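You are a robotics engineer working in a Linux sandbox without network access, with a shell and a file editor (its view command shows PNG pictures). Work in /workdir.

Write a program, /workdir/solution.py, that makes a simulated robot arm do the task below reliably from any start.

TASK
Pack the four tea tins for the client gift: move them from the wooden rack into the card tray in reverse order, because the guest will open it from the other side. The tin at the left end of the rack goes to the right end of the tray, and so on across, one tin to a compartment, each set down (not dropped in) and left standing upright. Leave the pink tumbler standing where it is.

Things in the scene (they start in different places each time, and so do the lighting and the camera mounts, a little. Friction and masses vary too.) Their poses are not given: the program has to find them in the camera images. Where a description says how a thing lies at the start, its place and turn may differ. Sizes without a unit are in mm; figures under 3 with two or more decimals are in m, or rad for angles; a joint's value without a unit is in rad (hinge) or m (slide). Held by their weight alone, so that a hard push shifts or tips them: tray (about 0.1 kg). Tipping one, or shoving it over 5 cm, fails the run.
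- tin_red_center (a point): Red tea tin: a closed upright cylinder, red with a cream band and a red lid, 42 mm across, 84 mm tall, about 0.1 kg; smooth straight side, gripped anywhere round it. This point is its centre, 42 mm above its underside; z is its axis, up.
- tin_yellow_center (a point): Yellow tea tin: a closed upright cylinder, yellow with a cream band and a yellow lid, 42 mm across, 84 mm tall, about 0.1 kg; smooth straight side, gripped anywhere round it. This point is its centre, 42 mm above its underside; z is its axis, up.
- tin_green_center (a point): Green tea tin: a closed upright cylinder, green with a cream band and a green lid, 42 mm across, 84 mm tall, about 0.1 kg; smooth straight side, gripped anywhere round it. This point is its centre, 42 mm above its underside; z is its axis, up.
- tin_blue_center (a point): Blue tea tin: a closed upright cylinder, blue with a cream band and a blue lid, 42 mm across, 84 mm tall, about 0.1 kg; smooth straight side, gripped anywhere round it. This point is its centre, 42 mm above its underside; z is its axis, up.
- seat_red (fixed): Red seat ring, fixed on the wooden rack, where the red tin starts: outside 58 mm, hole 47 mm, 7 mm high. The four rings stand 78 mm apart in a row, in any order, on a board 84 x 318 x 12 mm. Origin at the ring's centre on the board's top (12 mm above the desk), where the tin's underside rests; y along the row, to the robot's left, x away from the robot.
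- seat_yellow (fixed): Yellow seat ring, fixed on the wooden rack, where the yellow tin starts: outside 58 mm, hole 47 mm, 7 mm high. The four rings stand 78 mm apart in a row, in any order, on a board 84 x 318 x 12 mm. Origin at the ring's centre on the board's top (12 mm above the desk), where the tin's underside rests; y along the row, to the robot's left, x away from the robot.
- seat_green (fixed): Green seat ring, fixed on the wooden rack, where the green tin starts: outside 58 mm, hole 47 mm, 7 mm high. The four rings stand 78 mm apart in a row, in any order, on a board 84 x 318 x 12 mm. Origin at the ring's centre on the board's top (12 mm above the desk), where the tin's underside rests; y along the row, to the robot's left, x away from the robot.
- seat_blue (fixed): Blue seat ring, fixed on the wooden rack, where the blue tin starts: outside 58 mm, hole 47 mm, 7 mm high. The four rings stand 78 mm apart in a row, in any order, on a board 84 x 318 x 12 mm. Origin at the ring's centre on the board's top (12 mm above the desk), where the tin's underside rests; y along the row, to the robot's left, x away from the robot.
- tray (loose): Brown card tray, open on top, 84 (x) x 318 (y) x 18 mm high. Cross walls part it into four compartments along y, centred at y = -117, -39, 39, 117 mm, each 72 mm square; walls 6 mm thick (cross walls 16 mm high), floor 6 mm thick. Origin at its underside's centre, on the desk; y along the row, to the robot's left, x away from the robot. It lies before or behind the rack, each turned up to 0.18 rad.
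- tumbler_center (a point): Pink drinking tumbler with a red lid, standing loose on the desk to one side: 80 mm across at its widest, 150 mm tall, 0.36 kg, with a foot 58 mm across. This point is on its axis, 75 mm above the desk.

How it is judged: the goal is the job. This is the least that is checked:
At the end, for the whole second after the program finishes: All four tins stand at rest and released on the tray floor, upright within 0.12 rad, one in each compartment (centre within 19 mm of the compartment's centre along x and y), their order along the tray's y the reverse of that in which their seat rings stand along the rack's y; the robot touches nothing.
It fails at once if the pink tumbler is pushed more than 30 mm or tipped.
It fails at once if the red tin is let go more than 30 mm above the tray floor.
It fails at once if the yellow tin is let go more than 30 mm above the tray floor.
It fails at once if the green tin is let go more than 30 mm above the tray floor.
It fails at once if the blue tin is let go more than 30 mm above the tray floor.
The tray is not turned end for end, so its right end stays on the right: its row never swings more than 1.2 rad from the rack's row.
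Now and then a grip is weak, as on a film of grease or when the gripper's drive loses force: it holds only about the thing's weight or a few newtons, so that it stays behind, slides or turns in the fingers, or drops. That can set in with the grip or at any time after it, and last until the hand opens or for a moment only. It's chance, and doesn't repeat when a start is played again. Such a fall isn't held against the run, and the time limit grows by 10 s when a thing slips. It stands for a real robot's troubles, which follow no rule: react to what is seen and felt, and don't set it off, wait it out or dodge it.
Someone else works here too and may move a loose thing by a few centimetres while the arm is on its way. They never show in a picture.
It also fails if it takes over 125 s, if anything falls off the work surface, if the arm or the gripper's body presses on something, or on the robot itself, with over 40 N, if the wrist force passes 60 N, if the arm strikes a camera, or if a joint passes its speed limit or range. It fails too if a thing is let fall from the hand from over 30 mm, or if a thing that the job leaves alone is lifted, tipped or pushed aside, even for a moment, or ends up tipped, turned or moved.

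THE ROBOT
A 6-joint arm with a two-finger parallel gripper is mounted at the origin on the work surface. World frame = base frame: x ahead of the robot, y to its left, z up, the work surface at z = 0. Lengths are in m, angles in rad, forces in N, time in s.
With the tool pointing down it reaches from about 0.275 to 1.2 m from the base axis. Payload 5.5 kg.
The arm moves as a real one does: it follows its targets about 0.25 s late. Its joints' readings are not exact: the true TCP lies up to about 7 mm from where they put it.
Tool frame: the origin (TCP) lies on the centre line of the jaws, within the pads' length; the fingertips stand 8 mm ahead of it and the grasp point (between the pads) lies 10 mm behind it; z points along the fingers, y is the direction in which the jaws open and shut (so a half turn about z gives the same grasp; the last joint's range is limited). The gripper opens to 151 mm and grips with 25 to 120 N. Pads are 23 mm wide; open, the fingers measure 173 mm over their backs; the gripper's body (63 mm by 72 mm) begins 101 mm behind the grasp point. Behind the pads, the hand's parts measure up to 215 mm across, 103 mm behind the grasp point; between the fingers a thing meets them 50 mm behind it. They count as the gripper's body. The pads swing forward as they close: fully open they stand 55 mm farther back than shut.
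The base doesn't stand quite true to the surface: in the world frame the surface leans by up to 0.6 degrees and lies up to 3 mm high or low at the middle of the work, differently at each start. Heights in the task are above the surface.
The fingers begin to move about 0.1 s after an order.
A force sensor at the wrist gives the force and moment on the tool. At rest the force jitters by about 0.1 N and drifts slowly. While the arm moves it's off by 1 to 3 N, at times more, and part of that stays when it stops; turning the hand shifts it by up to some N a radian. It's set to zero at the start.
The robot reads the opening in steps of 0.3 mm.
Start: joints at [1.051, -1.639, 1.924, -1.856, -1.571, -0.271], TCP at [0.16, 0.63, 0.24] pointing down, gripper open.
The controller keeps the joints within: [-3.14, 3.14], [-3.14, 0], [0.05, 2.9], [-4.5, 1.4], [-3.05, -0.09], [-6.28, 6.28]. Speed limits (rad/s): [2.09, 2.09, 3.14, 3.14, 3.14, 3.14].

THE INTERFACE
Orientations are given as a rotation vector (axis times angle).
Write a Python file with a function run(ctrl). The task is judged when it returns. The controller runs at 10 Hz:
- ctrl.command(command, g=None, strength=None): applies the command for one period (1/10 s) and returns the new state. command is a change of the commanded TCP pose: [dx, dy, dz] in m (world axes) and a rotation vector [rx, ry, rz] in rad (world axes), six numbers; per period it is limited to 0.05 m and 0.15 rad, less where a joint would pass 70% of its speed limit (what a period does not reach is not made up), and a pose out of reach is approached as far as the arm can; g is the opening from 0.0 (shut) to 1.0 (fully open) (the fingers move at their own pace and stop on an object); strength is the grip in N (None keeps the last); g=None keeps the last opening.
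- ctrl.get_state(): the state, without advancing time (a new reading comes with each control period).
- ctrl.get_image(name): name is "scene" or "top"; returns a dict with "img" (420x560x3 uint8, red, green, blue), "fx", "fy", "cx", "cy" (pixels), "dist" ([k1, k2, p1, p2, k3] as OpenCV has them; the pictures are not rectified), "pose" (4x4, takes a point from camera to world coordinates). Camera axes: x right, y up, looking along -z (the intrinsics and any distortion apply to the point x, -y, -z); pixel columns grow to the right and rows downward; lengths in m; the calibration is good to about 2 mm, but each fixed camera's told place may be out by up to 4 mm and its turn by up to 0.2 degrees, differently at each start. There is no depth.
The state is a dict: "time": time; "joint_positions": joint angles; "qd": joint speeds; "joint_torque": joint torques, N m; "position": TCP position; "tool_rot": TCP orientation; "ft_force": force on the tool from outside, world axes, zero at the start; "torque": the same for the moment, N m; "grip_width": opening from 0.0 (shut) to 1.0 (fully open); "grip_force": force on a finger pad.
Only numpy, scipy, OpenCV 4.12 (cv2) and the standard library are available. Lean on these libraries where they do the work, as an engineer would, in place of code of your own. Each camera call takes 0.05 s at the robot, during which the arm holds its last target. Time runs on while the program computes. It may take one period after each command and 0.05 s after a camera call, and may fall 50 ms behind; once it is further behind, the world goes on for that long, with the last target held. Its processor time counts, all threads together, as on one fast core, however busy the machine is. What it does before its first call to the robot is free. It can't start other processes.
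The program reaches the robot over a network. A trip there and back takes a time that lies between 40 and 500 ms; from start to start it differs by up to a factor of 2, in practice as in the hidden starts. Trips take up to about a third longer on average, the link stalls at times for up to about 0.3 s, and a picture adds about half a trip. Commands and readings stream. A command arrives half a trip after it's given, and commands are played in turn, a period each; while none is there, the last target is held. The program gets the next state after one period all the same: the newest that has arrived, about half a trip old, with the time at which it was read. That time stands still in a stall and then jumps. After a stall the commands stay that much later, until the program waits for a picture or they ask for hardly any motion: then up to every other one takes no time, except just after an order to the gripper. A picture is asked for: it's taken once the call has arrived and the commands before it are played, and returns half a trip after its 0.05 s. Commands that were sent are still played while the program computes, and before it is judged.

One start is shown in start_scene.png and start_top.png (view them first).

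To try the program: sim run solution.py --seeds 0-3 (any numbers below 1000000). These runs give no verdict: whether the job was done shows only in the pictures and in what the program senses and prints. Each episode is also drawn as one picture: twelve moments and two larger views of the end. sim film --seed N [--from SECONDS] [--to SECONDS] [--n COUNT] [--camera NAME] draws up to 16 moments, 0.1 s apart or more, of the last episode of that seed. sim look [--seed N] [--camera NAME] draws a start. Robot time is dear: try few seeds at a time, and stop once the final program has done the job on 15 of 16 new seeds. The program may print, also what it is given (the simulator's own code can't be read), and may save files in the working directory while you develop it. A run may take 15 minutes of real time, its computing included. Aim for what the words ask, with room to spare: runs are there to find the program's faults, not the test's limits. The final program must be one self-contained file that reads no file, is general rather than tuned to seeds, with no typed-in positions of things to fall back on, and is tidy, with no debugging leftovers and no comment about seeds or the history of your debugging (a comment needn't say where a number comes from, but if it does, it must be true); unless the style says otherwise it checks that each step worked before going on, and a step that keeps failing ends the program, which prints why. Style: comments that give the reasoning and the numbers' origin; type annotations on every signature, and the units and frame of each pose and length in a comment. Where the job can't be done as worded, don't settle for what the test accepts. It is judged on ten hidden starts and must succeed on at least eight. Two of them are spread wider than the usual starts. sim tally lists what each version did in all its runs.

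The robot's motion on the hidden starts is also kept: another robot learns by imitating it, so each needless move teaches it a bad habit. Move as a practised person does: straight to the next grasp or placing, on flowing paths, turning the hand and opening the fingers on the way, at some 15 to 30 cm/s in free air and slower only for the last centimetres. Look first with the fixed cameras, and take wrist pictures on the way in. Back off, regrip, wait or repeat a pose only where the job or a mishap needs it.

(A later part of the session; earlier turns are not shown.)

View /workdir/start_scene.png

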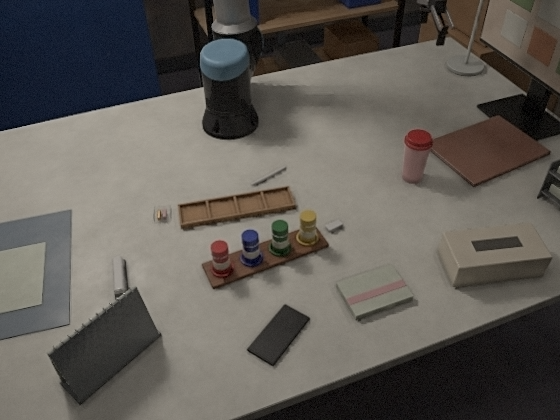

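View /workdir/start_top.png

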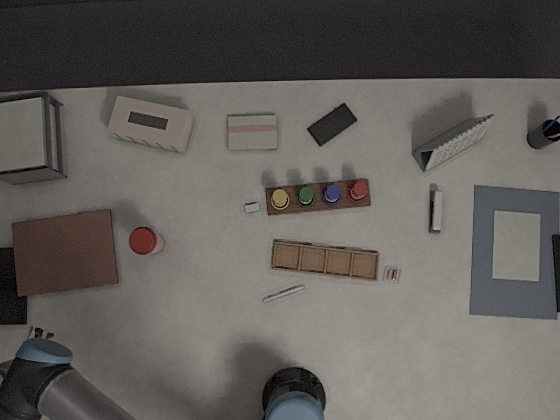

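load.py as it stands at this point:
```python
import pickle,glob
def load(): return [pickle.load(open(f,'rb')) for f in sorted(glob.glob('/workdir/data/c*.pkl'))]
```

```bash
cd /workdir; cat > solution.py <<'E'
"""Move four tea tins from their rack into the tray, in reverse order.

The two fixed cameras find the rack, the tray, the tins and the tumbler by fitting
their known shapes to colour maps. Each tin is then gripped from above, carried round
its neighbours, looked at in the hand, and lowered until the wrist feels the tray
floor. A tin that slips out is searched for and picked up again, standing or lying.

Units are metres, radians, newtons and seconds unless a comment says otherwise.
Frames:
  world  the robot's base frame (x ahead, y left, z up), with the desk at z = 0.
         Every position and direction is in this frame unless marked otherwise.
  tool   origin at the TCP, z along the fingers, y along the jaws' travel.
  box    of the rack or the tray: origin at its underside's centre, y along the row.
"""

from __future__ import annotations

from collections import Counter
from collections.abc import Callable, Iterable, Sequence
from dataclasses import dataclass, replace
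from itertools import product
from typing import Any, Protocol

import cv2
import numpy as np
from numpy.typing import NDArray
from scipy.interpolate import interp1d
from scipy.ndimage import gaussian_filter1d, uniform_filter1d
from scipy.optimize import least_squares, linear_sum_assignment, minimize
from scipy.spatial.transform import Rotation

Array = NDArray[np.floating]
UP = np.array([0.0, 0.0, 1.0])

# ---- Sizes given by the task (m) ----
TIN_RADIUS, TIN_HEIGHT = 0.021, 0.084
BOX_WIDTH, BOX_LENGTH = 0.084, 0.318  # rack and tray have the same outline
RACK_HEIGHT, RING_HEIGHT = 0.012, 0.007
TRAY_HEIGHT, TRAY_FLOOR = 0.018, 0.006
SLOT_Y = (0.117, 0.039, -0.039, -0.117)  # seats and compartments, box frame, left first
SLOT_PLAY = 0.015  # (72 mm compartment - 42 mm tin) / 2
TUMBLER_RADIUS, TUMBLER_HEIGHT = 0.040, 0.150
FULL_OPENING = 0.151
GRASP_POINT = np.array([0.0, 0.0, -0.010])  # tool frame
PERIOD = 0.1  # s

# ---- Measured in pictures and logs of this cell ----
BAND = (0.020, 0.047)  # the cream band's edges above a tin's underside (m)
WRIST_LENGTH = 0.391  # from the TCP back to the wrist's centre (m)
# Hue and its tolerance (degrees), then the saturations between which a pixel goes
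# from "not this colour" to "this colour". The cream band has yellow's hue, so yellow
# needs more saturation; glare washes out green and pink most, so they need less.
PALETTE = {
    "red": (-2, 13, 0.10, 0.26),
    "yellow": (47, 10, 0.15, 0.27),
    "green": (125, 45, 0.06, 0.18),
    "blue": (235, 30, 0.10, 0.26),
    "brown": (25, 12, 0.04, 0.26),
    "pink": (-8, 14, 0.05, 0.15),
}
TIN_COLOURS = ("red", "yellow", "green", "blue")

# ---- Choices ----
# The stretch of desk that is searched: all that lies ahead within easy reach (m).
DESK_X, DESK_Y = (0.25, 1.0), (-0.7, 0.7)
MIN_MATCH = 0.35  # a tin in plain sight matches to about 0.8, an empty ring to under 0.1
GRIP_FORCE = 25.0  # the gripper's least, and ample for a tin that weighs 1 N
OPENING = 0.078  # 18 mm a side, more than the cameras' and the arm's errors together
# Grasp point above a tin's centre (m): the tin hangs plumb, the pads overlap it by
# about 38 mm, and its lid stays far from the palm, 50 mm behind the grasp point.
GRASP_ABOVE_CENTRE = 0.019
# TCP height in transit (m). The fingertips pass 25 mm above the tins on the rack, and
# a tin that stays behind has left the fingers before they move sideways.
CRUISE = 0.128
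CRUISE_HIGH = 0.200  # TCP height (m) at which a held tin, however turned, clears them too
HOVER = 0.045  # a tin's height above the tray floor for the last look (m)
SPEED, ACCELERATION, TURN_ACCELERATION = 0.28, 0.6, 1.0  # m/s, m/s^2, m/s^2
BUMP_FORCE = 15.0  # well above the sensor's 1 to 3 N of error in motion
TOUCH_FORCE = 3.0  # in a slow creep the reading is steady to about 0.5 N
MAX_TRIES = 5  # per step and tin


class Controller(Protocol):
    """The robot's interface."""

    def command(self, command: Array, g: float | None = None,
                strength: float | None = None) -> dict[str, Any]: ...

    def get_state(self) -> dict[str, Any]: ...

    def get_image(self, name: str) -> dict[str, Any]: ...


class Mishap(Exception):
    """A step went wrong; it can be tried again after a fresh look."""


class GiveUp(Exception):
    """The job cannot go on."""


# ---------------------------------------------------------------------------- geometry


def unit(vectors: Array) -> Array:
    """Vectors scaled to length 1 along the last axis."""
    return vectors / np.maximum(np.linalg.norm(vectors, axis=-1, keepdims=True), 1e-9)


def grid(*axes: Iterable[float]) -> Array:
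    """Every combination of the given values, one per row."""
    return np.array(list(product(*axes)), dtype=float)


def level(heading: float) -> Array:
    """The horizontal unit vector at a heading (rad from world x)."""
    return np.array([np.cos(heading), np.sin(heading), 0.0])


def at_height(point: Array, z: float) -> Array:
    """The point moved vertically to height z (m)."""
    return np.array([point[0], point[1], z])


@dataclass(frozen=True)
class Pose:
    """A TCP pose: position (m, world) and rotation (tool to world)."""

    position: Array
    rotation: Rotation

    def to_world(self, points: Array) -> Array:
        """Tool-frame points (m) in the world frame."""
        return self.rotation.apply(points) + self.position

    def moved(self, shift: Array) -> Pose:
        """This pose shifted by a world vector (m)."""
        return Pose(self.position + shift, self.rotation)

    @property
    def tilt(self) -> float:
        """The fingers' angle from straight down (rad)."""
        return float(np.arccos(np.clip(-self.rotation.apply(UP)[2], -1.0, 1.0)))


@dataclass(frozen=True)
class Tin:
    """A tin's centre (m) and unit axis towards its lid; world frame, or tool if held."""

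    centre: Array
    axis: Array

    @staticmethod
    def standing(foot: Array) -> Tin:
        """An upright tin with its underside's centre at foot (m)."""
        return Tin(foot + UP * TIN_HEIGHT / 2, UP)

    @property
    def lean(self) -> float:
        """The axis's angle from upright (rad)."""
        return float(np.arccos(np.clip(self.axis[2], -1.0, 1.0)))

    def in_tool(self, tcp: Pose) -> Tin:
        """This world-frame tin in the tool frame."""
        back = tcp.rotation.inv()
        return Tin(back.apply(self.centre - tcp.position), back.apply(self.axis))

    def in_world(self, tcp: Pose) -> Tin:
        """This tool-frame tin in the world frame."""
        return Tin(tcp.to_world(self.centre), tcp.rotation.apply(self.axis))

    def distance(self, points: Array) -> Array:
        """Distances (m) from points to the tin's surface, negative inside."""
        along = (points - self.centre) @ self.axis
        across = np.linalg.norm(points - self.centre - along[..., None] * self.axis, axis=-1)
        return solid_distance(across - TIN_RADIUS, np.abs(along) - TIN_HEIGHT / 2)


@dataclass(frozen=True)
class Box:
    """The rack or the tray: place (m, world), yaw (rad) and height (m)."""

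    x: float
    y: float
    yaw: float
    height: float

    def to_world(self, points: Array) -> Array:
        """Box-frame points (m) in the world frame."""
        return points @ self.axes + (self.x, self.y, 0.0)

    def to_box(self, points: Array) -> Array:
        """World points (m) in the box frame."""
        return (points - (self.x, self.y, 0.0)) @ self.axes.T

    @property
    def axes(self) -> Array:
        """The box's x, y and z directions as rows."""
        return np.array([level(self.yaw), level(self.yaw + np.pi / 2), UP])

    @property
    def corners(self) -> Array:
        """The eight corners (m, box frame)."""
        return grid((-0.5, 0.5), (-0.5, 0.5), (0, 1)) * (BOX_WIDTH, BOX_LENGTH, self.height)

    def slot(self, index: int, z: float) -> Array:
        """The centre (m, world) of a seat or compartment, at height z."""
        return self.to_world(np.array([0.0, SLOT_Y[index], z]))

    def distance(self, points: Array) -> Array:
        """Distances (m) from world points to the box taken as a solid block."""
        x, y, z = np.moveaxis(self.to_box(points), -1, 0)
        return solid_distance(np.abs(x) - BOX_WIDTH / 2, np.abs(y) - BOX_LENGTH / 2,
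                              z - self.height)


def solid_distance(*excess: Array) -> Array:
    """Signed distance (m) to a solid, from how far a point is beyond each of its bounds."""
    return (np.linalg.norm(np.maximum(excess, 0.0), axis=0)
            + np.minimum(np.max(excess, axis=0), 0.0))


def hand_spheres(tcp: Pose, opening: float) -> tuple[Array, Array]:
    """Centres (m, world) and radii (m) of spheres that roughly fill the hand and wrist."""
    half = opening / 2
    # Rows are x, y, z (tool frame) and radius: the pads, the links behind them, the body.
    finger = [(x, half + 0.006, z, 0.006) for x in (-0.006, 0.006) for z in (0, -0.014, -0.028)]
    finger += [(0, half + 0.012, -0.045, 0.015), (0, half + 0.018, -0.07, 0.02),
               (0, 0.04, -0.1, 0.03)]
    body = [(0, 0, z, 0.045) for z in (-0.14, -0.18, -0.22, -0.26)]
    body += [(0, 0, z, 0.06) for z in (-0.32, -WRIST_LENGTH)]
    spheres = np.vstack([finger, np.multiply(finger, (1, -1, 1, 1)), body])
    return tcp.to_world(spheres[:, :3]), spheres[:, 3]


# ------------------------------------------------------------------------------ vision


def ramp(values: Array, zero: float, one: float) -> Array:
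    """A soft threshold that runs from 0 at `zero` to 1 at `one`."""
    return np.clip((values - zero) / (one - zero), 0.0, 1.0)


def sample(image: Array, pixels: Array) -> Array:
    """The image interpolated at (..., n, 2) pixel positions; 0 outside it."""
    rows = pixels.astype(np.float32).reshape(-1, pixels.shape[-2], 2)
    values = cv2.remap(image, rows, None, cv2.INTER_LINEAR)
    return values.reshape(pixels.shape[:-1] + image.shape[2:])


class Camera:
    """A fixed camera as a pinhole, for pictures with the distortion taken out."""

    def __init__(self, shot: dict[str, Any]) -> None:
        matrix = np.array([[shot["fx"], 0, shot["cx"]], [0, shot["fy"], shot["cy"]], [0, 0, 1]])
        self.maps = cv2.initUndistortRectifyMap(matrix, np.asarray(shot["dist"]), None, matrix,
                                                shot["img"].shape[1::-1], cv2.CV_32FC1)
        pose = np.asarray(shot["pose"])
        self.eye = pose[:3, 3].copy()  # m, world
        # World directions to homogeneous pixels; OpenCV's y and z are the camera's negated.
        self.to_pixel = matrix @ (pose[:3, :3] * (1, -1, -1)).T
        # The desk is grey and fills most of the area, so its median gives the light's tint.
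        desk = grid(np.linspace(*DESK_X, 30), np.linspace(*DESK_Y, 40), [0.0])
        tint = np.median(sample(cv2.remap(shot["img"], *self.maps, cv2.INTER_LINEAR),
                                self.project(desk)), axis=0)
        self.gain = (0.5 / tint).astype(np.float32)

    def project(self, points: Array) -> Array:
        """Pixel positions of world points (m)."""
        rays = (points - self.eye) @ self.to_pixel.T
        return rays[..., :2] / rays[..., 2:]

    def point_at(self, pixel: Array, z: float) -> Array:
        """The world point (m) at height z that is seen at a pixel."""
        ray = np.linalg.solve(self.to_pixel, np.append(pixel, 1.0))
        return self.eye + ray * (z - self.eye[2]) / ray[2]


class View:
    """One picture, as maps of how well each pixel shows each colour."""

    def __init__(self, camera: Camera, picture: NDArray[np.uint8]) -> None:
        self.camera = camera
        rgb = cv2.remap(picture, *camera.maps, cv2.INTER_LINEAR) * camera.gain
        # Colour is softer than brightness in these pictures. A slight blur evens them
        # out; without it, colour that bleeds into a shadow reads as highly saturated.
        hsv = cv2.cvtColor(cv2.GaussianBlur(rgb, (0, 0), 0.7), cv2.COLOR_RGB2HSV)
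        self.hue, self.saturation, value = cv2.split(hsv)
        self.lit = ramp(self.saturation * value, 0.01, 0.03)  # near black, hue is noise
        self.maps: dict[str, Array] = {}

    def colour(self, name: str) -> Array:
        """The map (0 to 1) of one of the palette's colours."""
        if name not in self.maps:
            hue, tolerance, pale, full = PALETTE[name]
            off = np.abs(self.hue - hue)
            off = np.minimum(off, np.abs(360 - off))
            self.maps[name] = (ramp(off, tolerance + 3, tolerance - 3)
                               * ramp(self.saturation, pale, full) * self.lit)
        return self.maps[name]

    def erase(self, image: Array, box: Box) -> Array:
        """A copy of one of this view's maps with a box blanked out."""
        outline = self.camera.project(box.to_world(box.corners)).round().astype(np.int32)
        return cv2.fillConvexPoly(image.copy(), cv2.convexHull(outline), 0.0)


def search_box(camera: Camera, image: Array, guess: Box, reach: tuple[float, float],
               turn: float) -> tuple[Box, float]:
    """The box-sized patch that stands out best in a colour map, and its contrast (0 to 1).

    The search covers `reach` (m, along box x and y) and `turn` (rad) about the guess.
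    The map is redrawn as a ground plan for each yaw, where the box is a plain rectangle.
    """
    cell = 0.004  # m
    inner = (round(BOX_WIDTH / cell) | 1, round(BOX_LENGTH / cell) | 1)
    outer = (inner[0] + 8, inner[1] + 8)  # with a rim of bare desk, 4 cells wide
    half = np.add(np.divide(reach, cell), np.divide(outer, 2)).astype(int)
    best, best_contrast = guess, -1.0
    for yaw in guess.yaw + np.linspace(-turn, turn, 2 * round(turn / 0.04) + 1):
        frame = replace(guess, yaw=yaw)
        origin = frame.to_world(np.append(-half * cell, guess.height / 2))
        steps = frame.axes[:2] * cell
        homography = camera.to_pixel @ np.column_stack([*steps, origin - camera.eye])
        plan = cv2.warpPerspective(image, homography, tuple(2 * half + 1),
                                   flags=cv2.INTER_LINEAR | cv2.WARP_INVERSE_MAP)
        inside, whole = (cv2.boxFilter(plan, -1, size, normalize=False,
                                       borderType=cv2.BORDER_CONSTANT) for size in (inner, outer))
        area, rim_area = inner[0] * inner[1], outer[0] * outer[1] - inner[0] * inner[1]
        _, contrast, _, place = cv2.minMaxLoc(inside / area - (whole - inside) / rim_area)
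        if contrast > best_contrast:
            x, y, _ = origin + np.array(place) @ steps
            best, best_contrast = Box(x, y, yaw, guess.height), contrast
    return best, best_contrast


def box_edges(view: View, box: Box, reach: float) -> tuple[Array, Array, Array]:
    """Where brown meets grey within `reach` pixels of the box's expected outline.

    Returns outline points (m, box frame), the outward normals in the picture, and the
    pixels at which the edge was found. Hidden stretches show no edge and are left out.
    """
    corners = box.corners
    pixels = view.camera.project(box.to_world(corners))
    hull = cv2.convexHull(pixels.astype(np.float32), returnPoints=False).ravel()
    points, normals = [], []
    for a, b in zip(hull, np.roll(hull, -1)):
        count = int(np.linalg.norm(corners[b] - corners[a]) / 0.007)  # a point every 7 mm
        if count > 4:  # the upright edges are too short to be of use
            normal = unit((pixels[b] - pixels[a])[::-1] * (1, -1))
            normal *= np.sign(normal @ (pixels[a] - pixels.mean(axis=0)))
            points.extend(np.linspace(corners[a], corners[b], count + 2)[1:-1])
            normals.extend([normal] * count)
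    points, normals = np.array(points), np.array(normals)
    # Along each normal, in quarter pixels, compare 3 px inside with 3 px outside.
    offsets = np.arange(-reach - 3, reach + 3.1, 0.25)
    rays = view.camera.project(box.to_world(points))[:, None] + offsets[:, None] * normals[:, None]
    brown = uniform_filter1d(sample(view.colour("brown"), rays), 13)
    coloured = uniform_filter1d(ramp(sample(view.saturation, rays), *PALETTE["brown"][2:]), 13)
    step = brown[:, 6:-18] - coloured[:, 18:-6]
    best = step.argmax(axis=1)
    found = (step.max(axis=1) > 0.45) & (best > 0) & (best < step.shape[1] - 1)
    return points[found], normals[found], rays[np.arange(len(rays)), best + 12][found]


def fit_box(view: View, box: Box) -> Box | None:
    """The box fitted to its outline in one view, or None if too little of that shows."""

    def misses(place: Array) -> Array:
        """Pixels between the edges found and the outline of a box at (x, y, yaw)."""
        outline = view.camera.project(Box(*place, box.height).to_world(points))
        return np.sum((outline - edges) * normals, axis=1)

    for reach in (7.0, 3.0):  # pixels; the cameras' told places may disagree by about 6
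        points, normals, edges = box_edges(view, box, reach)
        if len(points) < 30:
            return None
        fit = least_squares(misses, (box.x, box.y, box.yaw), loss="soft_l1", f_scale=0.5,
                            x_scale=(0.001, 0.001, 0.01), xtol=1e-4, max_nfev=20)
        box = Box(*fit.x, box.height)
    # Of some 114 outline points, 45 must fit, among them a few on an end to fix y.
    good = np.abs(fit.fun) < 1.0
    on_end = np.isclose(np.abs(points[:, 1]), BOX_LENGTH / 2)
    return box if good.sum() >= 45 and (good & on_end).sum() >= 5 else None


def tin_template() -> tuple[Array, Array, Array, Array]:
    """Points (m) that sample a tin, with x across the line of sight, y towards the camera
    and z along the axis: the near side, the visible end, and a halo just outside the
    outline. The fourth array is +1 for coloured points of the side, -1 for the band."""
    x, z = grid(np.linspace(-0.875, 0.875, 8) * TIN_RADIUS,
                (np.arange(14) + 0.5) / 14 * TIN_HEIGHT).T
    side = np.column_stack([x, np.sqrt(TIN_RADIUS**2 - x**2), z - TIN_HEIGHT / 2])
    paint = np.where((z > BAND[0]) & (z < BAND[1]), -1.0, 1.0)
    end = grid(*[np.linspace(-0.86, 0.86, 7) * TIN_RADIUS] * 2, [TIN_HEIGHT / 2])
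    end = end[np.hypot(end[:, 0], end[:, 1]) < TIN_RADIUS]
    # The halo runs round the visible end's far rim, the other end's near rim and the sides.
    radius, length = TIN_RADIUS + 0.005, TIN_HEIGHT / 2 + 0.004
    rim = np.array([level(a) * radius - UP * length for a in np.linspace(0, np.pi, 9)])
    halo = np.vstack([rim, -rim, grid((-radius, radius), [0.0], np.linspace(-0.036, 0.036, 8))])
    return side, end, halo, paint


TIN_SIDE, TIN_END, TIN_HALO, TIN_PAINT = tin_template()


def tin_match(view: View, colour: str, centres: Array, axes: Array) -> Array:
    """How well tins at (n, 3) centres (m) and axes fit the view: 1 is perfect, 0 is nothing."""
    sight = unit(view.camera.eye - centres)
    end_on = np.sum(sight * axes, axis=1)
    front = unit(sight - end_on[:, None] * axes)
    frames = np.stack([np.cross(front, axes), front, axes], axis=1)
    flipped = frames.copy()  # z towards whichever end the camera sees
    flipped[end_on < 0, 2] *= -1
    side, end, halo = (
        sample(view.colour(colour), view.camera.project(centres[:, None] + points @ frame))
        for points, frame in ((TIN_SIDE, frames), (TIN_END, flipped), (TIN_HALO, flipped)))
    side_area = 2 * TIN_RADIUS * TIN_HEIGHT * np.sqrt(np.maximum(1 - end_on**2, 0.0))
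    end_area = np.pi * TIN_RADIUS**2 * np.abs(end_on)
    covered = side_area * (side * TIN_PAINT).mean(axis=1) + end_area * end.mean(axis=1)
    return covered / (side_area * np.mean(TIN_PAINT > 0) + end_area) - 0.5 * halo.mean(axis=1)


def maximise(score: Callable[[Array], Array], starts: Array,
             steps: Sequence[float]) -> tuple[Array, float]:
    """The best of the (n, k) starting parameters, refined to a 20th of `steps`; its score."""
    start = starts[score(starts).argmax()]
    simplex = np.vstack([np.zeros(len(steps)), np.eye(len(steps))])
    fit = minimize(lambda p: -score((start + p * steps)[None])[0], simplex[0],
                   method="Nelder-Mead",
                   options={"initial_simplex": simplex, "xatol": 0.05, "fatol": 0.002})
    return start + fit.x * steps, -fit.fun


def track_tin(view: View, colour: str, tin: Tin) -> Tin | None:
    """The tin found within 12 mm of its expected place, at the same height and lean."""

    def score(shifts: Array) -> Array:
        """The match for (n, 2) shifts (m) in x and y."""
        centres = tin.centre + np.pad(shifts, ((0, 0), (0, 1)))
        return tin_match(view, colour, centres, np.broadcast_to(tin.axis, centres.shape))

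    shift, match = maximise(score, grid(*[(-0.008, 0.0, 0.008)] * 2), (0.003, 0.003))
    if match < MIN_MATCH or np.linalg.norm(shift) > 0.012:
        return None
    return Tin(tin.centre + np.append(shift, 0.0), tin.axis)


def search_tin(top: View, scene: View, colour: str) -> Tin | None:
    """The tin wherever and however it rests, if both cameras see it."""

    def unpack(rows: Array) -> tuple[Array, Array]:
        """Centres (m) and axes from rows of x, y, z and the axis's heading and lean (rad)."""
        heading, lean = rows[:, 3], rows[:, 4]
        return rows[:, :3], np.column_stack([np.sin(lean) * np.cos(heading),
                                             np.sin(lean) * np.sin(heading), np.cos(lean)])

    def score(rows: Array) -> Array:
        """The match over both views."""
        return (tin_match(top, colour, *unpack(rows)) + tin_match(scene, colour, *unpack(rows))) / 2

    # An opening of 5 px wipes out the seat rings, which are 2 px wide from above.
    solid = cv2.morphologyEx((top.colour(colour) > 0.5).astype(np.uint8), cv2.MORPH_OPEN,
                             cv2.getStructuringElement(cv2.MORPH_ELLIPSE, (5, 5)))
    _, _, stats, blobs = cv2.connectedComponentsWithStats(solid)
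    headings = np.arange(12) * np.pi / 6
    near, far = np.linspace(-0.012, 0.012, 5), np.linspace(-0.03, 0.03, 7)
    families = (grid(near, near, (0.044, 0.056), headings[::2], [0.15]),  # on its foot
                grid(near, near, (0.044, 0.056), headings[::2], [np.pi - 0.15]),  # on its lid
                grid(far, far, (0.021, 0.036), headings, [np.pi / 2]))  # on its side
    fits = []
    for blob in blobs[1:][stats[1:, cv2.CC_STAT_AREA] < 800]:  # a tin covers at most 500 px
        for starts, height in zip(families, (0.085, 0.085, 0.035)):  # of the part seen (m)
            starts = starts + np.pad(top.camera.point_at(blob, height)[:2], (0, 3))
            if score(starts).max() > MIN_MATCH / 2:
                fits.append(maximise(score, starts, (0.004, 0.004, 0.004, 0.2, 0.15)))
    if not fits:
        return None
    centres, axes = unpack(max(fits, key=lambda fit: fit[1])[0][None])
    if min(tin_match(view, colour, centres, axes)[0] for view in (top, scene)) < MIN_MATCH:
        return None
    return Tin(centres[0], axes[0])


def find_tumbler(views: Sequence[View]) -> Array | None:
    """The tumbler's foot (m, world): where a column of its size is pink or red in all views."""
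    feet = grid(np.arange(*DESK_X, 0.01), np.arange(*DESK_Y, 0.01), [0.0])
    column = np.array([level(a * np.pi / 2) * radius + UP * z for a in range(4)
                       for radius, z in ((0.02, 0.03), (0.025, 0.09), (0.03, TUMBLER_HEIGHT))])
    cover = np.min([sample(view.colour("pink"), view.camera.project(feet[:, None] + column))
                    .mean(axis=1) for view in views], axis=0)
    return feet[cover.argmax()] if cover.max() > 0.6 else None


# -------------------------------------------------------------------------------- desk


class Desk:
    """What is known of the things on the desk, kept up to date from pictures."""

    def __init__(self, top: View, scene: View) -> None:
        self.rack, self.tray, order = self.find_boxes(top)
        self.register(top, scene)
        self.tins = {colour: Tin.standing(self.rack.slot(seat, RACK_HEIGHT))
                     for seat, colour in enumerate(order)}
        self.slots = dict(zip(order, (3, 2, 1, 0)))  # each tin's compartment: the reverse
        self.tumbler = find_tumbler((top, scene))

    @staticmethod
    def find_boxes(top: View) -> tuple[Box, Box, list[str]]:
        """The rack and the tray, roughly, and the tins' colours from left to right."""
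        painted = np.max([top.colour(name) for name in (*TIN_COLOURS, "brown")], axis=0)
        middle = Box(np.mean(DESK_X), np.mean(DESK_Y), 0.0, RACK_HEIGHT)
        reach = (np.ptp(DESK_X) / 2, np.ptp(DESK_Y) / 2 - BOX_LENGTH / 2)
        found = []
        for _ in range(2):
            box, contrast = search_box(top.camera, painted, middle, reach, 0.48)
            if contrast < 0.55:  # the boxes reach 0.7 or more, the clutter under 0.5
                raise Mishap("the rack and the tray are not both in sight")
            painted = top.erase(painted, box)
            lids = np.array([box.slot(i, RACK_HEIGHT + TIN_HEIGHT) for i in range(4)])
            lids = top.camera.project(lids[:, None] + grid(*[(-0.01, 0.0, 0.01)] * 2, [0.0]))
            fit = np.array([sample(top.colour(name), lids).mean(axis=1) for name in TIN_COLOURS]).T
            seats, colours = linear_sum_assignment(fit, maximize=True)
            found.append((fit[seats, colours].sum(), box, [TIN_COLOURS[i] for i in colours]))
        # The two browns are too much alike to tell apart: the rack is the one with the tins.
        (_, tray, _), (lids_seen, rack, order) = sorted(found, key=lambda entry: entry[0])
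        if lids_seen < 2.5:
            raise Mishap("the tins are not seen on the rack")
        return rack, replace(tray, height=TRAY_HEIGHT), order

    def register(self, top: View, scene: View) -> None:
        """Fit both boxes in both views, and shift the cameras so that they agree.

        Each camera's told pose is off by some mm at the desk. Across the scene camera's
        line of sight the two are equally good and are averaged; along it, its slant
        and the desk's unknown height make it worse, so there it counts a quarter.
        """
        fits = [[fit_box(view, box) for box in (self.rack, self.tray)] for view in (top, scene)]
        if None in fits[0] + fits[1]:
            raise Mishap("the outlines of the rack and the tray are not clear")
        gap = np.mean([(b.x - a.x, b.y - a.y, 0.0) for a, b in zip(*fits)], axis=0)
        sight = unit(at_height(scene.camera.eye - (self.rack.x, self.rack.y, 0.0), 0.0))
        shift = gap / 2 - sight * (gap @ sight) / 4
        top.camera.eye += shift
        scene.camera.eye += shift - gap
        self.rack, self.tray = (replace(box, x=box.x + shift[0], y=box.y + shift[1])
                                for box in fits[0])

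    def track_tray(self, view: View) -> bool:
        """Find the tray again, as someone may have moved it; False if it is hidden."""
        brown = view.erase(view.colour("brown"), self.rack)
        rough, _ = search_box(view.camera, brown, self.tray, (0.07, 0.07), 0.24)
        tray = fit_box(view, rough) or fit_box(view, self.tray)
        if tray is None:
            return False
        for colour in filter(self.packed, self.slots):  # the tins in it go along
            centre = tray.to_world(self.tray.to_box(self.tins[colour].centre))
            self.tins[colour] = Tin(centre, UP)
        self.tray = tray
        return True

    def target(self, colour: str) -> Tin:
        """The tin as it should end up."""
        return Tin.standing(self.tray.slot(self.slots[colour], TRAY_FLOOR))

    def packed(self, colour: str) -> bool:
        """Whether the tin stands within its compartment, give or take 2 mm of vision."""
        tin = self.tins.get(colour)
        if tin is None or tin.lean > 0:
            return False
        off = self.tray.to_box(tin.centre) - self.tray.to_box(self.target(colour).centre)
        return bool(np.abs(off[:2]).max() < SLOT_PLAY + 0.002 and abs(off[2]) < 0.004)

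    def settled(self, tin: Tin) -> Tin:
        """A tin found by search, put exactly on what it stands on if it is about upright."""
        if tin.lean > 0.15:  # the search is good to 0.1 rad; a tin on a wall leans 0.28
            return tin
        floor = 0.0
        for box, height in ((self.rack, RACK_HEIGHT), (self.tray, TRAY_FLOOR)):
            if box.distance(at_height(tin.centre, 0.0)) < 0:
                floor = height
        standing = Tin.standing(at_height(tin.centre, floor))
        return standing if abs(standing.centre[2] - tin.centre[2]) < 0.007 else tin

    def clearance(self, points: Array, ignore: str) -> Array:
        """Distances (m) from world points to the nearest known thing but one tin."""
        rack = replace(self.rack, height=RACK_HEIGHT + RING_HEIGHT)
        gaps = [points[..., 2], rack.distance(points), self.tray.distance(points)]
        gaps += [tin.distance(points) for colour, tin in self.tins.items() if colour != ignore]
        if self.tumbler is not None:
            across = np.linalg.norm((points - self.tumbler)[..., :2], axis=-1)
            gaps.append(solid_distance(across - TUMBLER_RADIUS, points[..., 2] - TUMBLER_HEIGHT))
        return np.min(gaps, axis=0)


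# ------------------------------------------------------------------------------ motion


def flowing(points: Array) -> Array:
    """A polyline (m) with its corners rounded, sampled once a period from rest to rest."""
    lengths = np.linalg.norm(np.diff(points, axis=0), axis=1)
    along = np.append(0.0, np.cumsum(lengths + 1e-9))
    if along[-1] < 0.001:
        return points[-1:]
    count = max(int(along[-1] / 0.002), 5)
    line = interp1d(along, points, axis=0)(np.linspace(0.0, along[-1], count))
    # A 10 mm Gaussian rounds the corners; mirroring through the ends keeps those in place.
    sigma = 0.010 * count / along[-1]
    pad = int(4 * sigma) + 1
    line = np.pad(line, ((pad, pad), (0, 0)), mode="reflect", reflect_type="odd")
    line = gaussian_filter1d(line, sigma, axis=0)[pad:-pad]
    steps = np.diff(line, axis=0)
    lengths = np.linalg.norm(steps, axis=1) + 1e-9
    curvature = np.linalg.norm(np.diff(unit(steps), axis=0), axis=1) / lengths[1:]
    limit = np.pad(np.minimum(SPEED**2, TURN_ACCELERATION / (curvature + 1e-9)), 1)  # speed^2
    # At each point, the highest speed from which every other point's limit can be kept.
    along = np.append(0.0, np.cumsum(lengths))
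    speed = np.sqrt(np.min(limit + 2 * ACCELERATION * np.abs(along[:, None] - along), axis=1))
    times = np.append(0.0, np.cumsum(2 * lengths / (speed[:-1] + speed[1:])))
    ticks = np.linspace(0.0, times[-1], int(np.ceil(times[-1] / PERIOD)) + 1)
    return interp1d(times, line, axis=0)(ticks[1:])


class Arm:
    """The arm and gripper, with a record of the pose commanded so far."""

    def __init__(self, ctrl: Controller) -> None:
        self.ctrl = ctrl
        self.state = ctrl.get_state()
        self.offset = np.zeros(3)  # TCP as the cameras see it less TCP as read (m, world)
        self.target = self.pose
        self.opening: float | None = None  # ordered with each command (m)
        self.holding = False

    @property
    def pose(self) -> Pose:
        """The TCP's latest measured pose."""
        return Pose(self.state["position"] + self.offset,
                    Rotation.from_rotvec(self.state["tool_rot"]))

    @property
    def width(self) -> float:
        """The jaws' measured opening (m)."""
        return self.state["grip_width"] * FULL_OPENING

    @property
    def force(self) -> Array:
        """The force on the tool (N, world)."""
        return np.array(self.state["ft_force"])

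    def picture(self, name: str) -> dict[str, Any]:
        """Take a picture and read the state that goes with it."""
        shot = self.ctrl.get_image(name)
        self.state = self.ctrl.get_state()
        return shot

    def recalibrate(self, shift: Array) -> None:
        """Note that the hand is really `shift` (m, world) from where it was believed to be."""
        self.offset = self.offset + shift
        self.target = self.target.moved(shift)

    def step(self, pose: Pose) -> None:
        """Command a pose for one period, and notice if a held tin is gone."""
        change = np.append(pose.position - self.target.position,
                           (pose.rotation * self.target.rotation.inv()).as_rotvec())
        opening = None if self.opening is None else self.opening / FULL_OPENING
        self.state = self.ctrl.command(change, opening, GRIP_FORCE)
        self.target = pose
        if self.holding and self.width < 2 * TIN_RADIUS - 0.008:
            # The jaws are closing on nothing. Get them away from the tin below at once.
            self.holding, self.opening = False, OPENING
            self.rise(CRUISE)
            raise Mishap("the tin slipped out of the fingers")

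    def rise(self, z: float) -> None:
        """Take the target straight up to at least z (m), at 0.25 m/s from the first period."""
        while (rest := z - self.target.position[2]) > 1e-6:
            self.step(self.target.moved(UP * min(rest, 0.025)))

    def move(self, via: Sequence[Array], goal: Pose) -> None:
        """Flow through world points (m) to the goal, turning between the first and the last."""
        start = self.target
        turn = (goal.rotation * start.rotation.inv()).as_rotvec()
        points = np.array([start.position, *via, goal.position])
        progress = np.append(0.0, np.cumsum(np.linalg.norm(np.diff(points, axis=0), axis=1) + 1e-6))
        share = ramp(progress, *(progress[[1, -2]] if len(via) > 1 else progress[[0, -1]]))
        # The turn is timed as a fourth coordinate: the arc that it swings the wrist through.
        arc = max(np.linalg.norm(turn) * WRIST_LENGTH, 1e-6)
        start_force = self.force
        limit = BUMP_FORCE + np.linalg.norm(start_force)
        for *position, swung in flowing(np.column_stack([points, share * arc])):
            self.step(Pose(np.array(position),
                           Rotation.from_rotvec(turn * swung / arc) * start.rotation))
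            self.check_force(limit)

    def check_force(self, limit: float) -> None:
        """Back away upwards if the force on the tool passes the limit (N)."""
        if np.linalg.norm(self.force) > limit:
            self.rise(self.pose.position[2] + 0.03)
            raise Mishap("the hand bumped into something")

    def settle(self, tolerance: float) -> None:
        """Let the lagging arm come within a tolerance (m) of its target."""
        for _ in range(20):
            if np.linalg.norm(self.pose.position - self.target.position) < tolerance:
                return
            self.step(self.target)
            self.check_force(BUMP_FORCE)
        self.target = self.pose  # the controller dropped part of a move and won't make it up
        raise Mishap("the arm did not reach its target")

    def grip(self) -> None:
        """Close on a tin and check that it is one, held across its middle."""
        self.opening = 0.0
        for _ in range(20):
            self.step(self.target)
            if self.state["grip_force"] > GRIP_FORCE / 2 or self.width < TIN_RADIUS:
                break
        if abs(self.width - 2 * TIN_RADIUS) > 0.005 or self.state["grip_force"] < GRIP_FORCE / 2:
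            self.release()
            raise Mishap("the fingers did not get a firm hold")
        self.holding = True

    def release(self) -> None:
        """Open the jaws and wait until they are clear of the tin."""
        self.holding, self.opening = False, OPENING
        for _ in range(20):
            self.step(self.target)
            if self.width > 2 * TIN_RADIUS + 0.004:
                return
        raise GiveUp("the gripper does not open")

    def touch_down(self, lowest: float) -> bool:
        """Creep down until the wrist feels contact, but not below TCP height `lowest` (m).

        Contact builds 20 N for each mm by which the target is below the arm, so the
        target is led only 1.5 mm ahead of the measured height. That bounds the force at
        30 N however late the readings come.
        """
        readings = [self.force[2]]
        for _ in range(60):
            z = self.pose.position[2]
            if self.force[2] - np.median(readings) > TOUCH_FORCE:
                self.target_height = z
                self.holding, self.opening = False, OPENING
                self.step(Pose(at_height(self.target.position, z), self.target.rotation))
                return True
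            if z < lowest:
                break
            readings.append(self.force[2])
            self.step(self.target.moved(UP * min(z - 0.0015 - self.target.position[2], 0.0)))
        return False


# --------------------------------------------------------------------------------- job


def pointing_down(heading: float) -> Rotation:
    """The hand straight down, its jaws travelling along a heading (rad from world x)."""
    jaws = level(heading)
    return Rotation.from_matrix(np.column_stack([np.cross(jaws, -UP), jaws, -UP]))


class Packer:
    """Plans and carries out the job."""

    def __init__(self, ctrl: Controller) -> None:
        self.arm = Arm(ctrl)
        self.cameras: dict[str, Camera] = {}
        self.desk = self.first_look()
        # The jaws stand 0.8 rad off the scene camera's line of sight: it then sees a held
        # tin between the fingers, and can tell a slide from an offset along the jaws. Of
        # the two such headings, the one more across the row keeps clear of the neighbours.
        rack = self.desk.rack
        x, y, _ = self.cameras["scene"].eye - (rack.x, rack.y, 0.0)
        self.heading = max(np.arctan2(y, x) + (-0.8, 0.8), key=lambda h: np.cos(h - rack.yaw))

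    # ---- looking ----

    def view(self, name: str) -> View:
        """A fresh picture from a camera."""
        shot = self.arm.picture(name)
        if name not in self.cameras:
            self.cameras[name] = Camera(shot)
        return View(self.cameras[name], shot["img"])

    def first_look(self) -> Desk:
        """Find everything before the arm moves into the cameras' way."""
        for _ in range(MAX_TRIES):
            try:
                return Desk(self.view("top"), self.view("scene"))
            except Mishap as mishap:
                reason = mishap
        raise GiveUp(reason)

    def hidden(self, view: View, tin: Tin) -> bool:
        """Whether the hand covers much of a tin in a view."""
        centres, radii = hand_spheres(self.arm.pose, self.arm.width)
        points = tin.centre + np.linspace(-0.04, 0.04, 5)[:, None] * tin.axis
        sight = unit(view.camera.eye - points)[:, None]
        to_spheres = centres - points[:, None]
        in_front = np.sum(to_spheres * sight, axis=-1) > 0
        in_line = np.linalg.norm(np.cross(to_spheres, sight), axis=-1) < radii + TIN_RADIUS / 2
        return bool((in_front & in_line).any(axis=1).sum() >= 3)

    def check_tins(self, view: View) -> list[str]:
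        """Update the tins in sight; forget and return those that aren't where they were."""
        for colour, tin in list(self.desk.tins.items()):
            if self.hidden(view, tin):
                continue
            seen = track_tin(view, colour, tin)
            if seen is None:
                del self.desk.tins[colour]
            elif self.desk.packed(colour) or np.linalg.norm(seen.centre - tin.centre) > 0.006:
                # Otherwise the place from both cameras is better than this one's alone.
                self.desk.tins[colour] = seen
        return [colour for colour in TIN_COLOURS if colour not in self.desk.tins]

    def survey(self) -> None:
        """Make sure where every tin is, moving the arm out of the picture only if need be."""
        scene = self.view("scene")
        self.desk.track_tray(scene)
        missing = self.check_tins(scene)
        earlier: dict[str, Tin] = {}
        for _ in range(2 * MAX_TRIES):
            if not missing:
                return
            top, scene = self.view("top"), self.view("scene")
            self.desk.track_tray(scene)
            found = {colour: tin for colour in missing if (tin := search_tin(top, scene, colour))}
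            for colour, tin in found.items():
                # A tin on its side may still be rolling: it must be seen twice in one place.
                still = colour in earlier and np.allclose(tin.centre, earlier[colour].centre,
                                                          atol=0.003)
                if tin.lean < 0.15 or still:
                    self.desk.tins[colour] = self.desk.settled(tin)
            if len(found) < len(missing):
                self.stand_back()
            earlier = found
            missing = [colour for colour in missing if colour not in self.desk.tins]
        if missing:
            raise GiveUp(f"the {missing[0]} tin cannot be found at rest")

    def stand_back(self) -> None:
        """Draw the hand in towards the base, where the arm hides nothing from above."""
        inward = unit(at_height(self.arm.target.position, 0.0))
        rotation = self.nearer_home(pointing_down(self.heading))
        self.travel(Pose(inward * 0.30 + UP * CRUISE_HIGH, rotation))  # the arm's limit is 0.275
        self.arm.settle(0.01)

    def held_tin(self, view: View, colour: str, held: Tin) -> Tin | None:
        """The held tin (tool frame) as the view shows it, or None if it doesn't show.

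        Flat jaws leave three unknowns: a slide along the tin's axis, a turn about the
        jaws' axis, and an offset along that axis. As the jaws centre the tin, the offset
        is the arm's own error against the cameras, and is kept for all later moves.
        """
        tcp = self.arm.pose
        steps = np.array([0.003, 0.1, 0.003])  # slide (m), turn (rad), offset (m)

        def in_hand(rows: Array) -> tuple[Array, Array]:
            """Centres (m) and axes in the tool frame for rows of the three unknowns."""
            turns = Rotation.from_rotvec(rows[:, 1:2] * (0, 1, 0))
            centres = turns.apply(held.centre - rows[:, :1] * held.axis - GRASP_POINT)
            return centres + GRASP_POINT + rows[:, 2:] * (0, 1, 0), turns.apply(held.axis)

        def score(rows: Array) -> Array:
            """The match, less a little so that what the view can't tell stays unchanged."""
            centres, axes = in_hand(rows)
            return (tin_match(view, colour, tcp.to_world(centres), tcp.rotation.apply(axes))
                    - 0.004 * np.abs(rows / steps).sum(axis=1))

        starts = grid(np.arange(0.0, 0.04, 0.006), np.linspace(-0.6, 0.6, 7), (-0.006, 0.0, 0.006))
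        (slide, turn, offset), match = maximise(score, starts, steps)
        print(f"DBG held {colour} slide {slide*1e3:.1f} turn {turn:.3f} off {offset*1e3:.1f} match {match:.2f}")
        if match < MIN_MATCH / 2:  # a finger may cover half of it
            return None
        self.arm.recalibrate(tcp.rotation.apply((0.0, offset, 0.0)))
        # Slides and turns within the picture's noise are taken as none.
        centres, axes = in_hand(np.array([[slide * (slide > 0.004), turn * (abs(turn) > 0.1), 0]]))
        return Tin(centres[0], axes[0])

    # ---- planning ----

    def nearer_home(self, rotation: Rotation) -> Rotation:
        """Of a grasp and its half turn, the one that keeps the last joint near mid-range."""
        if rotation.apply((0, 1, 0)) @ level(self.heading) >= 0:
            return rotation
        return rotation * Rotation.from_rotvec(UP * np.pi)

    def best_pose(self, colour: str, options: Iterable[tuple[Pose, float]]) -> Pose:
        """The cheapest of some (TCP pose, cost) options, once cramped ones are marked up.

        The hand comes and goes vertically and everything stands on the desk, so a pose
        that is clear has a clear approach too.
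        """
        poses, costs = zip(*options)
        centres, radii = map(np.array, zip(*(hand_spheres(pose, OPENING) for pose in poses)))
        room = (self.desk.clearance(centres, colour) - radii).min(axis=1)
        wrists = np.array([pose.to_world(-UP * WRIST_LENGTH) for pose in poses])
        reach = np.hypot(wrists[:, 0], wrists[:, 1])
        # 15 mm of room covers the position errors, and the wrist is at ease 0.35 m from the base.
        costs = costs + 3 * ramp(room, 0.015, 0.0) + 3 * ramp(reach, 0.35, 0.28)
        costs[(room < 0.002) | (reach < 0.28) | (reach > 1.15)] = np.inf
        if np.isinf(costs.min()):
            raise Mishap(f"there is no room for the hand at the {colour} tin")
        return poses[costs.argmin()]

    def grasp_pose(self, colour: str) -> Pose:
        """The TCP pose at which to close on a tin."""
        tin = self.desk.tins[colour]
        if tin.lean > 2.2:
            raise GiveUp(f"the {colour} tin stands on its lid, and one grip cannot turn it over")
        options = []  # grasp point (m, world), rotation and cost
        if tin.lean == 0:
            for turn in np.arange(-6, 6) * np.pi / 12:
                options.append((tin.centre + UP * GRASP_ABOVE_CENTRE,
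                                pointing_down(self.heading + turn), abs(turn)))
        else:
            # Grip across the tin with the hand leaning towards its lid. The hand must lean
            # by the rest of the tin's angle when it stands the tin up, so half each is best.
            heading = np.arctan2(tin.axis[1], tin.axis[0]) + np.pi / 2
            best_tilt = min(tin.lean, np.pi / 4)
            # Over a lying tin the pads are set high, to keep their corners off the desk.
            lift = UP * 0.009 * np.sin(tin.lean)
            for less, along in product((0.0, 0.17, 0.35, 0.52), (0.012, 0.024, 0.0)):
                tilt = Rotation.from_rotvec(level(heading) * max(best_tilt - less, 0.0))
                options.append((tin.centre + tin.axis * along + lift, tilt * pointing_down(heading),
                                2 * less + 20 * abs(along - 0.012)))
        return self.best_pose(colour, (
            (Pose(point - rotation.apply(GRASP_POINT), self.nearer_home(rotation)), cost)
            for point, rotation, cost in options))

    def place_pose(self, colour: str, held: Tin) -> Pose:
        """The TCP pose that stands the held tin (tool frame) in its compartment."""
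        now = self.arm.target.rotation
        upright = Rotation.align_vectors(UP, now.apply(held.axis))[0] * now
        centre = self.desk.target(colour).centre
        rotations = (Rotation.from_rotvec(UP * spin * np.pi / 12) * upright
                     for spin in range(-12, 12))
        return self.best_pose(colour, (
            (Pose(centre - rotation.apply(held.centre), rotation),
             (rotation * now.inv()).magnitude()) for rotation in rotations))

    def lane(self, colour: str, start: Array, end: Array) -> Array | None:
        """The shortest gentle curve (m, world) at cruising height on which an upright tin
        keeps 20 mm from everything, or None. It leaves and meets the rows square on."""
        start, end = at_height(start, CRUISE), at_height(end, CRUISE)
        out, back = (box.axes[0] * np.sign(box.axes[0] @ (end - start))
                     for box in (self.desk.rack, self.desk.tray))
        t = np.linspace(0.0, 1.0, 40)[:, None]
        curves = np.array([(1 - t)**3 * start + 3 * t * (1 - t)**2 * (start + a * out)
                           + 3 * t**2 * (1 - t) * (end - b * back) + t**3 * end  # cubic Bezier
                           for a, b in grid(*[(0.0, 0.04, 0.08, 0.12, 0.16)] * 2)])
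        # The tin's foot, at about 75 mm, is level with the tops of the others.
        room = self.desk.clearance(curves * (1, 1, 0) + UP * 0.075, colour).min(axis=1)
        lengths = np.linalg.norm(np.diff(curves, axis=1), axis=2).sum(axis=1)
        lengths[room < TIN_RADIUS + 0.020] = np.inf
        return None if np.isinf(lengths.min()) else curves[lengths.argmin()]

    # ---- acting ----

    def travel(self, goal: Pose, height: float = CRUISE) -> None:
        """Go up to a TCP height (m), straight across and down, staying above the tumbler."""
        start = self.arm.target
        if max(start.tilt, goal.tilt) > 0.3:  # a leaning hand swings its fingers lower
            height = max(height, CRUISE + 0.03)
        line = np.linspace(at_height(start.position, max(start.position[2], height)),
                           at_height(goal.position, max(goal.position[2], height)), 40)
        if self.desk.tumbler is not None:
            # Within 0.18 m (open hand, tumbler, and a few cm that it may have been moved)
            # keep 45 mm above it, and come down from there at 45 degrees.
            beyond = np.linalg.norm((line - self.desk.tumbler)[:, :2], axis=1) - 0.18
            line[:, 2] = np.maximum(line[:, 2], TUMBLER_HEIGHT + 0.045 - np.maximum(beyond, 0.0))
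        self.arm.move(list(line), goal)

    def pick(self, colour: str) -> Tin:
        """Grip a tin, and return how it lies in the hand (tool frame)."""
        grasp = self.grasp_pose(colour)
        self.arm.opening = OPENING
        self.travel(grasp.moved(UP * 0.056))  # the fingertips stop 20 mm above a standing tin
        view = self.view("scene")
        self.desk.track_tray(view)
        if missing := self.check_tins(view):
            raise Mishap(f"the {missing[0]} tin is not where it was")
        grasp = self.grasp_pose(colour)
        self.descend(grasp)
        # The jaws take 0.3 s to close, by when the arm has made up nearly all of these 5 mm.
        self.arm.settle(0.005)
        self.arm.grip()
        # The jaws centre the tin and line it up with the pads.
        held = self.desk.tins[colour].in_tool(grasp)
        return Tin(held.centre * (1, 0, 1), unit(held.axis * (1, 0, 1)))

    def descend(self, goal: Pose) -> None:
        """Go down to the goal, making any sideways correction before the last 35 mm."""
        drop = self.arm.target.position[2] - goal.position[2]
        self.arm.move([goal.position + UP * min(drop, 0.035)], goal)

    def carry(self, colour: str, held: Tin) -> None:
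        """Take the held tin (tool frame) to just above its compartment."""
        start, hover = self.arm.target, self.place_pose(colour, held).moved(UP * HOVER)
        lane = None
        if max(start.tilt, hover.tilt) < 0.3:
            lane = self.lane(colour, start.position, hover.position)
        if lane is None:
            self.travel(hover, CRUISE_HIGH)
        else:
            self.arm.move(list(lane), hover)

    def place(self, colour: str, held: Tin) -> None:
        """Carry the held tin (tool frame) over, set it down and let go."""
        for _ in range(MAX_TRIES):
            self.carry(colour, held)
            self.arm.settle(0.010)
            view = self.view("scene")
            if not (self.desk.track_tray(view) or self.desk.track_tray(self.view("top"))):
                print("The tray is hidden; looking again.")
                continue
            seen = self.held_tin(view, colour, held)
            # The desk's lean and the arm's error leave the floor's height open by about
            # 3 mm; a tin that has shifted in the hand, or is not seen, by twice that.
            shifted = seen is None or not np.allclose(seen.centre, held.centre)
            doubt = 0.007 if shifted or self.arm.target.tilt > 0.1 else 0.0035
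            held = seen or held
            goal = self.place_pose(colour, held)
            print(f"DBG goal {goal.position*1e3} tray {self.desk.tray} off {self.arm.offset*1e3}")
            if np.linalg.norm((goal.position - self.arm.target.position)[:2]) > SLOT_PLAY:
                print("The tray or the tin has moved; lining up again.")
                continue
            self.descend(goal.moved(UP * (doubt - 0.0015)))
            felt = self.arm.touch_down(goal.position[2] - doubt - 0.002)
            print(f"DBG felt {felt} dz {(self.arm.pose.position[2]-goal.position[2])*1e3:.1f}")
            if not felt:
                # A tin that slides in a weak grip reaches the floor without pushing back.
                print(f"No contact felt under the {colour} tin; the next picture will tell.")
            self.arm.release()
            self.desk.tins[colour] = self.desk.target(colour)
            return
        raise GiveUp(f"the {colour} tin cannot be lined up with its compartment")

    def next_tin(self) -> str | None:
        """The tin to move next: one that is in the way, else the nearest; None when done."""

        def urgency(colour: str) -> tuple[bool, bool, float]:
            """Sorts last a tin whose compartment is taken, and first one that has fallen."""
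            tin = self.desk.tins[colour]
            room = self.desk.clearance(self.desk.target(colour).centre + UP * 0.01, colour)
            return (bool(room < TIN_RADIUS + 0.005), tin.lean == 0,
                    float(np.linalg.norm(tin.centre - self.arm.target.position)))

        return min((c for c in TIN_COLOURS if not self.desk.packed(c)), key=urgency, default=None)

    def clear_off(self) -> None:
        """Lift the open hand until it is above the tins."""
        if self.arm.target.position[2] < CRUISE - 0.015:
            self.arm.move([], Pose(at_height(self.arm.target.position, CRUISE + 0.01),
                                   self.arm.target.rotation))

    def pack(self) -> None:
        """Move tins until a picture shows all four in their compartments."""
        tries: Counter[str] = Counter()
        while (colour := self.next_tin()) is not None:
            tries[colour] += 1
            if tries[colour] > MAX_TRIES:
                raise GiveUp(f"the {colour} tin is not packed after {MAX_TRIES} tries")
            try:
                self.place(colour, self.pick(colour))
                if self.next_tin() is not None:
                    continue  # the picture before the next grasp checks this placing
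            except Mishap as mishap:
                print(f"While moving the {colour} tin, {mishap}.")
            self.clear_off()
            self.survey()


def run(ctrl: Controller) -> None:
    """Do the job, or print why it could not be done."""
    cv2.setNumThreads(1)  # all threads' time counts, so more of them only add overhead
    try:
        Packer(ctrl).pack()
        print("All four tins are seen standing in the tray, in reverse order.")
    except (GiveUp, Mishap) as reason:
        print(f"Stopped: {reason}.")
E
cat > t3.py <<'E'
from load import *
import solution as S, numpy as np, time, cv2
cv2.setNumThreads(1)
np.set_printoptions(precision=1,suppress=True,linewidth=220)
for d in load():
    t0=time.process_time()
    V=[S.View(S.Camera(d[1][j][1]),d[1][j][1]['img']) for j in (0,1)]
    D=S.Desk(*V); t1=time.process_time()
    sc=S.View(V[1].camera,d[1][3][1]['img']); tr=D.tray; ok=D.track_tray(sc); t2=time.process_time()
    T=[S.track_tin(sc,c,t) for c,t in D.tins.items()]; t3=time.process_time()
    print(list(D.tins),D.tumbler*100,f'{t1-t0:.2f} {t2-t1:.3f} {t3-t2:.3f}',ok,np.array([D.tray.x-tr.x,D.tray.y-tr.y,D.tray.yaw-tr.yaw])*1e3,
      *[(t.centre-D.tins[c].centre)[:2]*1e3 for c,t in zip(D.tins,T)],np.array([S.tin_match(sc,c,t.centre[None],t.axis[None])[0]*10 for c,t in zip(D.tins,T)]))
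    F=[S.search_tin(V[0],sc,c) for c in D.tins]
    print('      ',f'{time.process_time()-t3:.2f}',*[f and f'{(f.centre-t.centre)*1e3} {f.lean:.2f}' for f,t in zip(F,D.tins.values())])
E
python3 t3.py
```

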